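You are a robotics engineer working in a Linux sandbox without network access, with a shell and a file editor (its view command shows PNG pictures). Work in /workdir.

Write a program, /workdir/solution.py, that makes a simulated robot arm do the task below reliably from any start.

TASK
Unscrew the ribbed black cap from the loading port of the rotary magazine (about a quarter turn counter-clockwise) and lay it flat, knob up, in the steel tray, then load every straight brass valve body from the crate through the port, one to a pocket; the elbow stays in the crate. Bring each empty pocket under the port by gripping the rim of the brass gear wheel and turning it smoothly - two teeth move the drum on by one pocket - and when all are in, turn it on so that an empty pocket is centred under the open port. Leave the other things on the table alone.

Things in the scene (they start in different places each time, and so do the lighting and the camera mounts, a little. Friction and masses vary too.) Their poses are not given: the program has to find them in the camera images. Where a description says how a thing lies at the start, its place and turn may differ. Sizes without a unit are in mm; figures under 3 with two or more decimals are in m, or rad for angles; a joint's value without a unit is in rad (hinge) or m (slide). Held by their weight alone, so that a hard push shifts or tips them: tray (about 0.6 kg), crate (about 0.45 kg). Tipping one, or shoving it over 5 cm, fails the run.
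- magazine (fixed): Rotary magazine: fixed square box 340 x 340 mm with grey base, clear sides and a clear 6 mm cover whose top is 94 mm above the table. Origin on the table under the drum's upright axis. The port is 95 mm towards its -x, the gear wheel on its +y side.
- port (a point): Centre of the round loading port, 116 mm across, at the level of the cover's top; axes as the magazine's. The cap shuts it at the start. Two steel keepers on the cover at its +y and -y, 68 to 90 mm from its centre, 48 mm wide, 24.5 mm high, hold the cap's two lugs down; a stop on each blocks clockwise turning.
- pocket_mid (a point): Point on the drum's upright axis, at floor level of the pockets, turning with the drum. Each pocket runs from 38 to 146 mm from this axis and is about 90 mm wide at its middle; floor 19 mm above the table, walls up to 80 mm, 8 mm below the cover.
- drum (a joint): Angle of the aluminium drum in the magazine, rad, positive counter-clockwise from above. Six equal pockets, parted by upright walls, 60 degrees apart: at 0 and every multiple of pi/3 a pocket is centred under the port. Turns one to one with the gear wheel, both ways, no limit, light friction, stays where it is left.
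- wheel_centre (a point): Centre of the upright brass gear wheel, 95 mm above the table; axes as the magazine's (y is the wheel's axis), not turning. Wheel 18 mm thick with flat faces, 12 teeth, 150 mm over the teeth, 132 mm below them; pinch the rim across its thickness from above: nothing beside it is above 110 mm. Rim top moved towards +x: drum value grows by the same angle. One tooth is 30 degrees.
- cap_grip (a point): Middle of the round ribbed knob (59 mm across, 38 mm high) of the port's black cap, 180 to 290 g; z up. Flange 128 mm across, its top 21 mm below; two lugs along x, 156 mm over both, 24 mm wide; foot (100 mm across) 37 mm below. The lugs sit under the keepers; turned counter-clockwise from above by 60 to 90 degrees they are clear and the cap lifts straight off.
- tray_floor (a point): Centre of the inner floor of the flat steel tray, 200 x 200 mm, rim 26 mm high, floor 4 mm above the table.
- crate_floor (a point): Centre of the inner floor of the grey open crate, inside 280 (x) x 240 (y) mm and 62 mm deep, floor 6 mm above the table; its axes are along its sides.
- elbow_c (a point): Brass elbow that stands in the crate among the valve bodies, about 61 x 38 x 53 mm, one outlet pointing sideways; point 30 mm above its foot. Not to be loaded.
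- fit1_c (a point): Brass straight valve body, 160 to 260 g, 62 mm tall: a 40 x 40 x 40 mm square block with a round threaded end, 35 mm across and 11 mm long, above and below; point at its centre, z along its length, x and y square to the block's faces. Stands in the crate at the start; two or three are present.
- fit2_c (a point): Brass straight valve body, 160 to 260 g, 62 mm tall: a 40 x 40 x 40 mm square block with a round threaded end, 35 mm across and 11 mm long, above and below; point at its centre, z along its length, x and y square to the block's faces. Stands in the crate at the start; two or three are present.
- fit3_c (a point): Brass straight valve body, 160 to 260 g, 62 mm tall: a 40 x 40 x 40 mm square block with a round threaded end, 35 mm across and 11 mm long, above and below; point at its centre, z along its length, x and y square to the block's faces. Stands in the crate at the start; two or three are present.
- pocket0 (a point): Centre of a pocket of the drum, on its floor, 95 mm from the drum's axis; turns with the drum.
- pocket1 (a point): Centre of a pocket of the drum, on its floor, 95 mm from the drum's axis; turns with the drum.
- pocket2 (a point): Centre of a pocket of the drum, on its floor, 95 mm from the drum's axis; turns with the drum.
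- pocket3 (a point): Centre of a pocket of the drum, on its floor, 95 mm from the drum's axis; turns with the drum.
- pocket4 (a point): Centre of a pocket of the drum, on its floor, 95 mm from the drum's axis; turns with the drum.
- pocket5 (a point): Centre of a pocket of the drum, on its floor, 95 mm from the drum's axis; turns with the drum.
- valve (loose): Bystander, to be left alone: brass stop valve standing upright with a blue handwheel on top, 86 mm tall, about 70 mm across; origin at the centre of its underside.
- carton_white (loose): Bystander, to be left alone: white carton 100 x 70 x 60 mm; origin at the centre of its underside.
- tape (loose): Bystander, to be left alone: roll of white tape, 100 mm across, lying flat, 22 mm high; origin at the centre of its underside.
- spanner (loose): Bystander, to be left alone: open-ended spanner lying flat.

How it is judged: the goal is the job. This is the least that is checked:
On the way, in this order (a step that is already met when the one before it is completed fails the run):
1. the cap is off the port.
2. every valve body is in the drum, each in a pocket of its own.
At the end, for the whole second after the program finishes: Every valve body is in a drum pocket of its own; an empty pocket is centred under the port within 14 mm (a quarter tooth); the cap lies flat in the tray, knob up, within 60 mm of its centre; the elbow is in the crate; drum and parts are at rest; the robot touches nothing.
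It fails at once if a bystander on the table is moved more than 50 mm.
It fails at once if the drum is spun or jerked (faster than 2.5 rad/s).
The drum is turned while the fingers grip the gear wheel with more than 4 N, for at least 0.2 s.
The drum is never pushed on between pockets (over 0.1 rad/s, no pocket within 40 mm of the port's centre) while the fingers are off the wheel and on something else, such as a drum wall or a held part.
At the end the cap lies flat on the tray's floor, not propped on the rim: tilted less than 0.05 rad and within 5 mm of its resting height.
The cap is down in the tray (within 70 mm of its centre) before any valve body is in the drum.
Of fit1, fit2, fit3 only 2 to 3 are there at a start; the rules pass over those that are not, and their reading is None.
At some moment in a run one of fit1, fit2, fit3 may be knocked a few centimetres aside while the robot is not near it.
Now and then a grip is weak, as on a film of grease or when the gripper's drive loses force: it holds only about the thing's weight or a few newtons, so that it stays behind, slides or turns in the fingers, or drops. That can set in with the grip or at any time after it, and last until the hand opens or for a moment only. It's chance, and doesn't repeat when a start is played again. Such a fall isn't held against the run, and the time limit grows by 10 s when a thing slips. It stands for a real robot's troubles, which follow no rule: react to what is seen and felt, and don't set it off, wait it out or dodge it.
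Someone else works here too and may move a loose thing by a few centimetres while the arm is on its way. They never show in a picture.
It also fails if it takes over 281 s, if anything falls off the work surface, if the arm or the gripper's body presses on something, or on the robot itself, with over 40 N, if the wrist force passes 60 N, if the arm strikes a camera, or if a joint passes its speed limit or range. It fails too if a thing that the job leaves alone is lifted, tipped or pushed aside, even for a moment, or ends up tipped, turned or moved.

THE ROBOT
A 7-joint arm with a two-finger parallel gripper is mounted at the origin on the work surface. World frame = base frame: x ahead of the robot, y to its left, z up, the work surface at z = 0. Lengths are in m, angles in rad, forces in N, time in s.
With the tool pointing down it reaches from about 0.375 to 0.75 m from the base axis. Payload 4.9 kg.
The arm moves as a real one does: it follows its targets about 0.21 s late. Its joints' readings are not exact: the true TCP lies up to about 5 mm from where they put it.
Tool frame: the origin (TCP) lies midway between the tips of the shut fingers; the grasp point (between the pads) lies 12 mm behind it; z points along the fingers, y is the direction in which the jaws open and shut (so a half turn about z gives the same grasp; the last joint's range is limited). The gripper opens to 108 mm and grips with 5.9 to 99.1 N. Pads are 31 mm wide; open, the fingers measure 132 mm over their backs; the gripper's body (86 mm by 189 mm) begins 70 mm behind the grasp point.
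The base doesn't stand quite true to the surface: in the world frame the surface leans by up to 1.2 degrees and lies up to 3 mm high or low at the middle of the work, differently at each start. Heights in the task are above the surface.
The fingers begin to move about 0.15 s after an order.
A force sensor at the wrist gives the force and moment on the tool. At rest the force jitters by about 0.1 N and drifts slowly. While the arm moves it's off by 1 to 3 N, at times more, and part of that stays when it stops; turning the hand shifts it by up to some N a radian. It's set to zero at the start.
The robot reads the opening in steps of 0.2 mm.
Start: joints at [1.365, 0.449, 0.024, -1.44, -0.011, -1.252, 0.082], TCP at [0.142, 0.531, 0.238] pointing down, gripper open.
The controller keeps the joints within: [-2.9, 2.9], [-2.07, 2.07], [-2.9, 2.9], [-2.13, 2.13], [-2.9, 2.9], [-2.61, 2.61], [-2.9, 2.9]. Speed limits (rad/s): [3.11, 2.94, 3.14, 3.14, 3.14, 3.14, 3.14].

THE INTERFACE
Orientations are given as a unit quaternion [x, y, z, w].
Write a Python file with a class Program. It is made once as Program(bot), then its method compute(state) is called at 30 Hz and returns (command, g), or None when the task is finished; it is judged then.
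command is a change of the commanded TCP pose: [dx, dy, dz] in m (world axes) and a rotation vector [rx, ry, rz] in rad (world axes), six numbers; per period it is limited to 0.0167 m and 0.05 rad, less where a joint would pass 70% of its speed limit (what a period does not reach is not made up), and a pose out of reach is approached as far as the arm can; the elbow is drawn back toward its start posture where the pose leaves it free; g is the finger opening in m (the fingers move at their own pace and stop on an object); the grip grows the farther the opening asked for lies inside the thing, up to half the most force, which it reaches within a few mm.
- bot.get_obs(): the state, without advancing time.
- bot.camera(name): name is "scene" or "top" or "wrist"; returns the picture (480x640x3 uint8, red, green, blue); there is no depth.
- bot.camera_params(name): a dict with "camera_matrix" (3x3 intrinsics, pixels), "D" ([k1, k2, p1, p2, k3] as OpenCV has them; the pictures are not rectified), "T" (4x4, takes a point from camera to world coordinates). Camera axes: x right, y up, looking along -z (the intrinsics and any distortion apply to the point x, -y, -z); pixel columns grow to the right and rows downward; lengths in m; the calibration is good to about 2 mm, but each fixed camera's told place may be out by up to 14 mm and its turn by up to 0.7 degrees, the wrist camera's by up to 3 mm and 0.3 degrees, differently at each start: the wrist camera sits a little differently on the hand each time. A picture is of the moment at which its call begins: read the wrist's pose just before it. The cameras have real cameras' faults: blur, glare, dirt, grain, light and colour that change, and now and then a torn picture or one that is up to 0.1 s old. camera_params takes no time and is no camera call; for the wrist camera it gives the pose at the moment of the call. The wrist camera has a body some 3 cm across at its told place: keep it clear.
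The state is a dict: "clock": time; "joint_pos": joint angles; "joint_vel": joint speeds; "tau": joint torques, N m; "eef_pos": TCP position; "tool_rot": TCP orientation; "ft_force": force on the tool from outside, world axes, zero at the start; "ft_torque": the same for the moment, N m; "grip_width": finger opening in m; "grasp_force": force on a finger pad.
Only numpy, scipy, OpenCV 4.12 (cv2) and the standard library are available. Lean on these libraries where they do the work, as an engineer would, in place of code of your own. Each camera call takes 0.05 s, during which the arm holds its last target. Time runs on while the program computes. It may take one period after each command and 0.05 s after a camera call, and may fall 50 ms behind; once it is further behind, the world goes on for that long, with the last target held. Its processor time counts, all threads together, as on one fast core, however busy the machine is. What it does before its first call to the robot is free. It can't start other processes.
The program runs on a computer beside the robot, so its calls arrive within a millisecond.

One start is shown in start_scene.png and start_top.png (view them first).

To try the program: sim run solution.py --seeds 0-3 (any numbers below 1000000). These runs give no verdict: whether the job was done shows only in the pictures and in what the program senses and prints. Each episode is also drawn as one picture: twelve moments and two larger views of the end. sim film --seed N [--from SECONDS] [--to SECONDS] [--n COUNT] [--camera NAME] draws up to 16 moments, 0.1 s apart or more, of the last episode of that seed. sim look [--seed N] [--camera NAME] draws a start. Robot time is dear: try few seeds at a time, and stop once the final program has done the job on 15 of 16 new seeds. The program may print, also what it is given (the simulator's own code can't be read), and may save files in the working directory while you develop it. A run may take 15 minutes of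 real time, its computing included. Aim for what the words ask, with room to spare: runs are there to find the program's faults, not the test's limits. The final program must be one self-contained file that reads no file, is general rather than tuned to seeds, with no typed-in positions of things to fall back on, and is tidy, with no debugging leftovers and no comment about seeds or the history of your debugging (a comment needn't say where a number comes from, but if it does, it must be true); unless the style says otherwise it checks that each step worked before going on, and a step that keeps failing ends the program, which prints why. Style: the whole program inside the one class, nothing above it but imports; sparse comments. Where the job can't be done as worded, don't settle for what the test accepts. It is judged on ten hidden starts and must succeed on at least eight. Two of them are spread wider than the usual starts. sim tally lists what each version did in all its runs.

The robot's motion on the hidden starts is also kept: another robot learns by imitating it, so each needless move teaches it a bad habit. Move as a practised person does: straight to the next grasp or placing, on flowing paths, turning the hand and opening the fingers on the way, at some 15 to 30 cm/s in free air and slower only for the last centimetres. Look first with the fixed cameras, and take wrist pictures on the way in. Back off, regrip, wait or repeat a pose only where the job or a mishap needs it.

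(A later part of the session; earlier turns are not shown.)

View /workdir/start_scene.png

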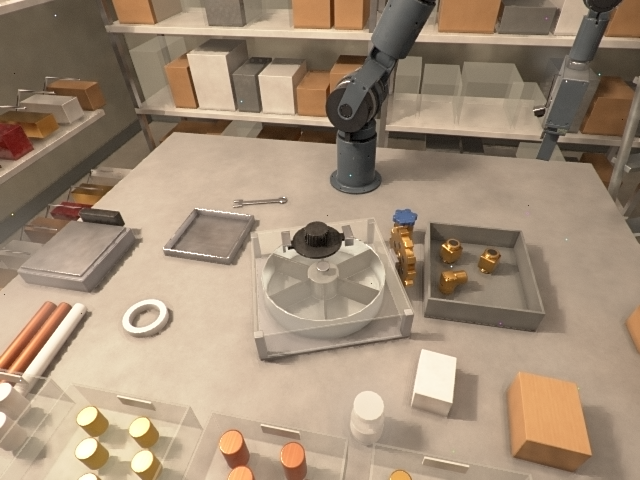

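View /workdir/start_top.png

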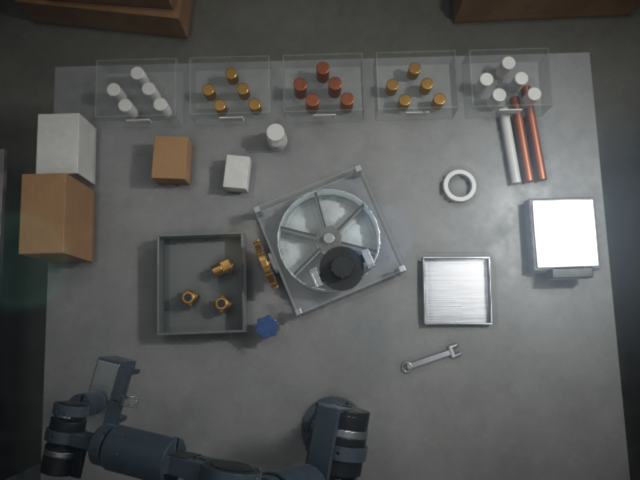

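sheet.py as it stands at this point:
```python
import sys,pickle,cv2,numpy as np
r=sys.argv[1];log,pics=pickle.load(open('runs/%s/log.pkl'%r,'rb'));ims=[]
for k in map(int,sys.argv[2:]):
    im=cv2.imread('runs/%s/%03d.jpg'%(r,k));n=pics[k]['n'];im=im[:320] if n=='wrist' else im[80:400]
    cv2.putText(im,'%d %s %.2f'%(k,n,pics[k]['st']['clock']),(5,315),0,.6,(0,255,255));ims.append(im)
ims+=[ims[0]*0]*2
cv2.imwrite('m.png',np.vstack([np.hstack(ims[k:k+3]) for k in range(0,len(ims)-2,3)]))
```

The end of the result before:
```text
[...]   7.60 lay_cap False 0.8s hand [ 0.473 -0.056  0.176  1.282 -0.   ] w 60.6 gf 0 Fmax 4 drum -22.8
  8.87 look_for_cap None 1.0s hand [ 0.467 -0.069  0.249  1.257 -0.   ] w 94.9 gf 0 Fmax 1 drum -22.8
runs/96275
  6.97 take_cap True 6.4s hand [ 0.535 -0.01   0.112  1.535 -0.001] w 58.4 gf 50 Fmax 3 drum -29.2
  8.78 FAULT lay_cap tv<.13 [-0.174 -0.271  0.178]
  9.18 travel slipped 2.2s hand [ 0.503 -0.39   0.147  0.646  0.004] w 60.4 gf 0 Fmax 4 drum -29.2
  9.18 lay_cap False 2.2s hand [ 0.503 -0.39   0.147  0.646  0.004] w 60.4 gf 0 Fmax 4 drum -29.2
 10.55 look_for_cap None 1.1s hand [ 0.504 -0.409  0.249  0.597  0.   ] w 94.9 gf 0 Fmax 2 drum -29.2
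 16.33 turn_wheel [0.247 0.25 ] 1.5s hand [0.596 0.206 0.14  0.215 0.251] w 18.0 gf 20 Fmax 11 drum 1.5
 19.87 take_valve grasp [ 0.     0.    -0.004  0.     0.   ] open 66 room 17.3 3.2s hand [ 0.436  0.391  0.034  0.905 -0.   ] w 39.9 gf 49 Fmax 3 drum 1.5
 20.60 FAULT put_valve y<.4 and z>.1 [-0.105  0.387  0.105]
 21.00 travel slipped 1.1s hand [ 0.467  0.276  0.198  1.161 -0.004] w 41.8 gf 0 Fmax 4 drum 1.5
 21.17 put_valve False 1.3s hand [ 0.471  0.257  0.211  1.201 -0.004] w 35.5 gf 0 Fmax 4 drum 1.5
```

```bash
cd /workdir; awk '$1>8.5' runs/45041/log.txt | cut -c1-120; awk '$1>21.1' runs/96275/log.txt | cut -c1-120; n=$(ls runs/96275/*.jpg | wc -l); python3 sheet.py 96275 $(seq $((n-10)) $((n-2))); cp m.png m1.png;  n=$(ls runs/45041/*.jpg | wc -l); python3 sheet.py 45041 $(seq $((n-4)) $((n-2))); python3 -c "
import cv2,numpy as np;cv2.imwrite('m.png',np.vstack([cv2.imread('m.png'),cv2.imread('m1.png')]))"
```

View /workdir/m.png

```text
  8.60 travel arrived 0.7s hand [ 0.468 -0.069  0.243  1.258 -0.001] shift [0. 0. 0.] w 94.9 gf 0 Fmax 1 drum -22.8
  8.87      . fit_edges 8   (array([ 0.469, -0.069,  0.251,  1.257, -0.   ,  0.   ]), 0.731)
  8.87      . fit_edges 8   (array([ 0.482, -0.05 ,  0.098,  0.   ,  0.263,  0.366]), 0.657)
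  8.87      . fit_edges 8   (array([ 0.476, -0.048,  0.083,  0.   , -0.046,  0.242]), 0.546)
  8.87      . fit_edges 8   (array([ 0.491, -0.038,  0.114,  0.   ,  0.579,  0.216]), 0.641)
  8.87      . fit_edges 8   (array([ 0.469, -0.06 ,  0.03 ,  0.   ,  0.075,  0.136]), 0.607)
  8.87      . fit_edges 8   (array([ 0.491, -0.041,  0.138,  0.   ,  0.434,  0.42 ]), 0.599)
  8.87      . fit_edges 8   (array([ 0.466, -0.027,  0.082,  0.   , -0.345, -0.447]), 0.622)
  8.87      . find_cap 8   True
  8.87      . lug_angle 8   1.2566370614359172
  8.87 look_for_cap None 1.0s hand [ 0.467 -0.069  0.249  1.257 -0.   ] shift [0. 0. 0.] w 94.9 gf 0 Fmax 1 drum -22.8
 21.17 put_valve False 1.3s hand [ 0.471  0.257  0.211  1.201 -0.004] shift [0. 0. 0.] w 35.5 gf 0 Fmax 4 drum 1.5
 21.43 release None 0.3s hand [ 0.471  0.253  0.213  1.218 -0.001] shift [0. 0. 0.] w 38.5 gf 0 Fmax 1 drum 1.5
 21.63      . fit_brass 28  elbow (array([0.508, 0.463, 0.038, 3.494, 0.   , 0.   ]), 0.156, 1.0)
 21.63      . fit_brass 28  standing (array([0.413, 0.486, 0.038, 0.906, 0.   , 0.   ]), 0.569, 1.0)
 21.63      . fit_brass 28  lying (array([0.44 , 0.471, 0.027, 2.385, 0.   , 0.   ]), 0.189, 1.0)
 21.63      . fit_brass 28  standing (array([0.44 , 0.467, 0.038, 0.524, 0.   , 0.   ]), 0.493, 1.0)
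 21.63      . fit_brass 28  elbow (array([0.44 , 0.468, 0.037, 5.817, 0.   , 0.   ]), 0.248, 1.0)
 21.63      . fit_brass 28  lying (array([0.497, 0.465, 0.027, 0.397, 0.   , 0.   ]), 0.229, 1.0)
 21.63      . fit_brass 28  standing (array([0.499, 0.464, 0.038, 0.923, 0.   , 0.   ]), 0.521, 1.0)
 21.63      . fit_brass 28  elbow (array([0.508, 0.464, 0.037, 3.498, 0.   , 0.   ]), 0.163, 1.0)
 21.63      . find_lost 28   2
 21.63      . watch_parts 28   False
 22.22 travel arrived 0.6s hand [ 0.471  0.253  0.244  1.219 -0.002] shift [0. 0. 0.] w 66.0 gf 0 Fmax 2 drum 1.5
 22.48      . fit_brass 29  elbow (array([0.512, 0.466, 0.037, 3.588, 0.   , 0.   ]), 0.033, 0.941)
 22.48      . fit_brass 29  lying (array([0.428, 0.479, 0.027, 2.568, 0.   , 0.   ]), 0.217, 0.997)
 22.48      . fit_brass 29  lying (array([0.426, 0.48 , 0.027, 2.602, 0.   , 0.   ]), 0.242, 1.0)
 22.48      . fit_brass 29  standing (array([0.434, 0.474, 0.038, 0.699, 0.   , 0.   ]), 0.558, 1.0)
 22.48      . find_lost 29   0
 22.48      . watch_parts 29   False
 22.48      . pocket_is_full 29   False
 22.48      . fit_brass 30  elbow (array([0.512, 0.491, 0.039, 3.772, 0.   , 0.   ]), 0.298, 0.989)
 22.48      . fit_brass 30  lying (array([0.425, 0.484, 0.027, 2.405, 0.   , 0.   ]), 0.724, 1.0)
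 22.48      . fit_brass 30  lying (array([0.39 , 0.499, 0.027, 0.909, 0.   , 0.   ]), 0.278, 1.0)
 22.48      . fit_brass 30  standing (array([0.389, 0.494, 0.038, 1.025, 0.   , 0.   ]), 0.181, 1.0)
 22.48      . fit_brass 30  elbow (array([0.395, 0.505, 0.037, 4.106, 0.   , 0.   ]), 0.22, 1.0)
 22.48      . find_lost 30   1
 22.48      . watch_parts 30   False
 22.48      . find_lost 31   0
 22.48      . watch_parts 31   False
 24.23 travel arrived 1.8s hand [ 0.47   0.253  0.249  2.688 -0.002] shift [0. 0. 0.] w 66.0 gf 0 Fmax 2 drum 1.5
 24.50      . fit_brass 32  elbow (array([0.505, 0.462, 0.039, 3.408, 0.   , 0.   ]), 0.224, 1.0)
 24.50      . fit_brass 32  standing (array([0.395, 0.497, 0.038, 0.594, 0.   , 0.   ]), 0.072, 1.0)
 24.50      . fit_brass 32  lying (array([0.495, 0.467, 0.027, 0.221, 0.   , 0.   ]), 0.333, 1.0)
 24.50      . fit_brass 32  standing (array([0.499, 0.464, 0.038, 0.756, 0.   , 0.   ]), 0.451, 1.0)
 24.50      . fit_brass 32  elbow (array([0.507, 0.464, 0.037, 3.448, 0.   , 0.   ]), 0.198, 1.0)
 24.50      . fit_brass 32  lying (array([0.453, 0.467, 0.027, 2.52 , 0.   , 0.   ]), 0.201, 0.993)
 24.50      . fit_brass 32  standing (array([0.45 , 0.464, 0.038, 0.396, 0.   , 0.   ]), 0.385, 1.0)
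 24.50      . fit_brass 32  elbow (array([0.447, 0.463, 0.037, 6.017, 0.   , 0.   ]), 0.257, 1.0)
 24.50      . find_lost 32   1
 24.50      . watch_parts 32   False
 24.50      . pocket_is_full 32   False
 24.50      . fit_brass 33  elbow (array([0.502, 0.485, 0.037, 3.528, 0.   , 0.   ]), 0.368, 1.0)
 24.50      . fit_brass 33  standing (array([0.389, 0.494, 0.038, 1.042, 0.   , 0.   ]), 0.124, 1.0)
 24.50      . find_lost 33   0
 24.50      . watch_parts 33   False
 24.50      . find_lost 34   0
 24.50      . watch_parts 34   False
```

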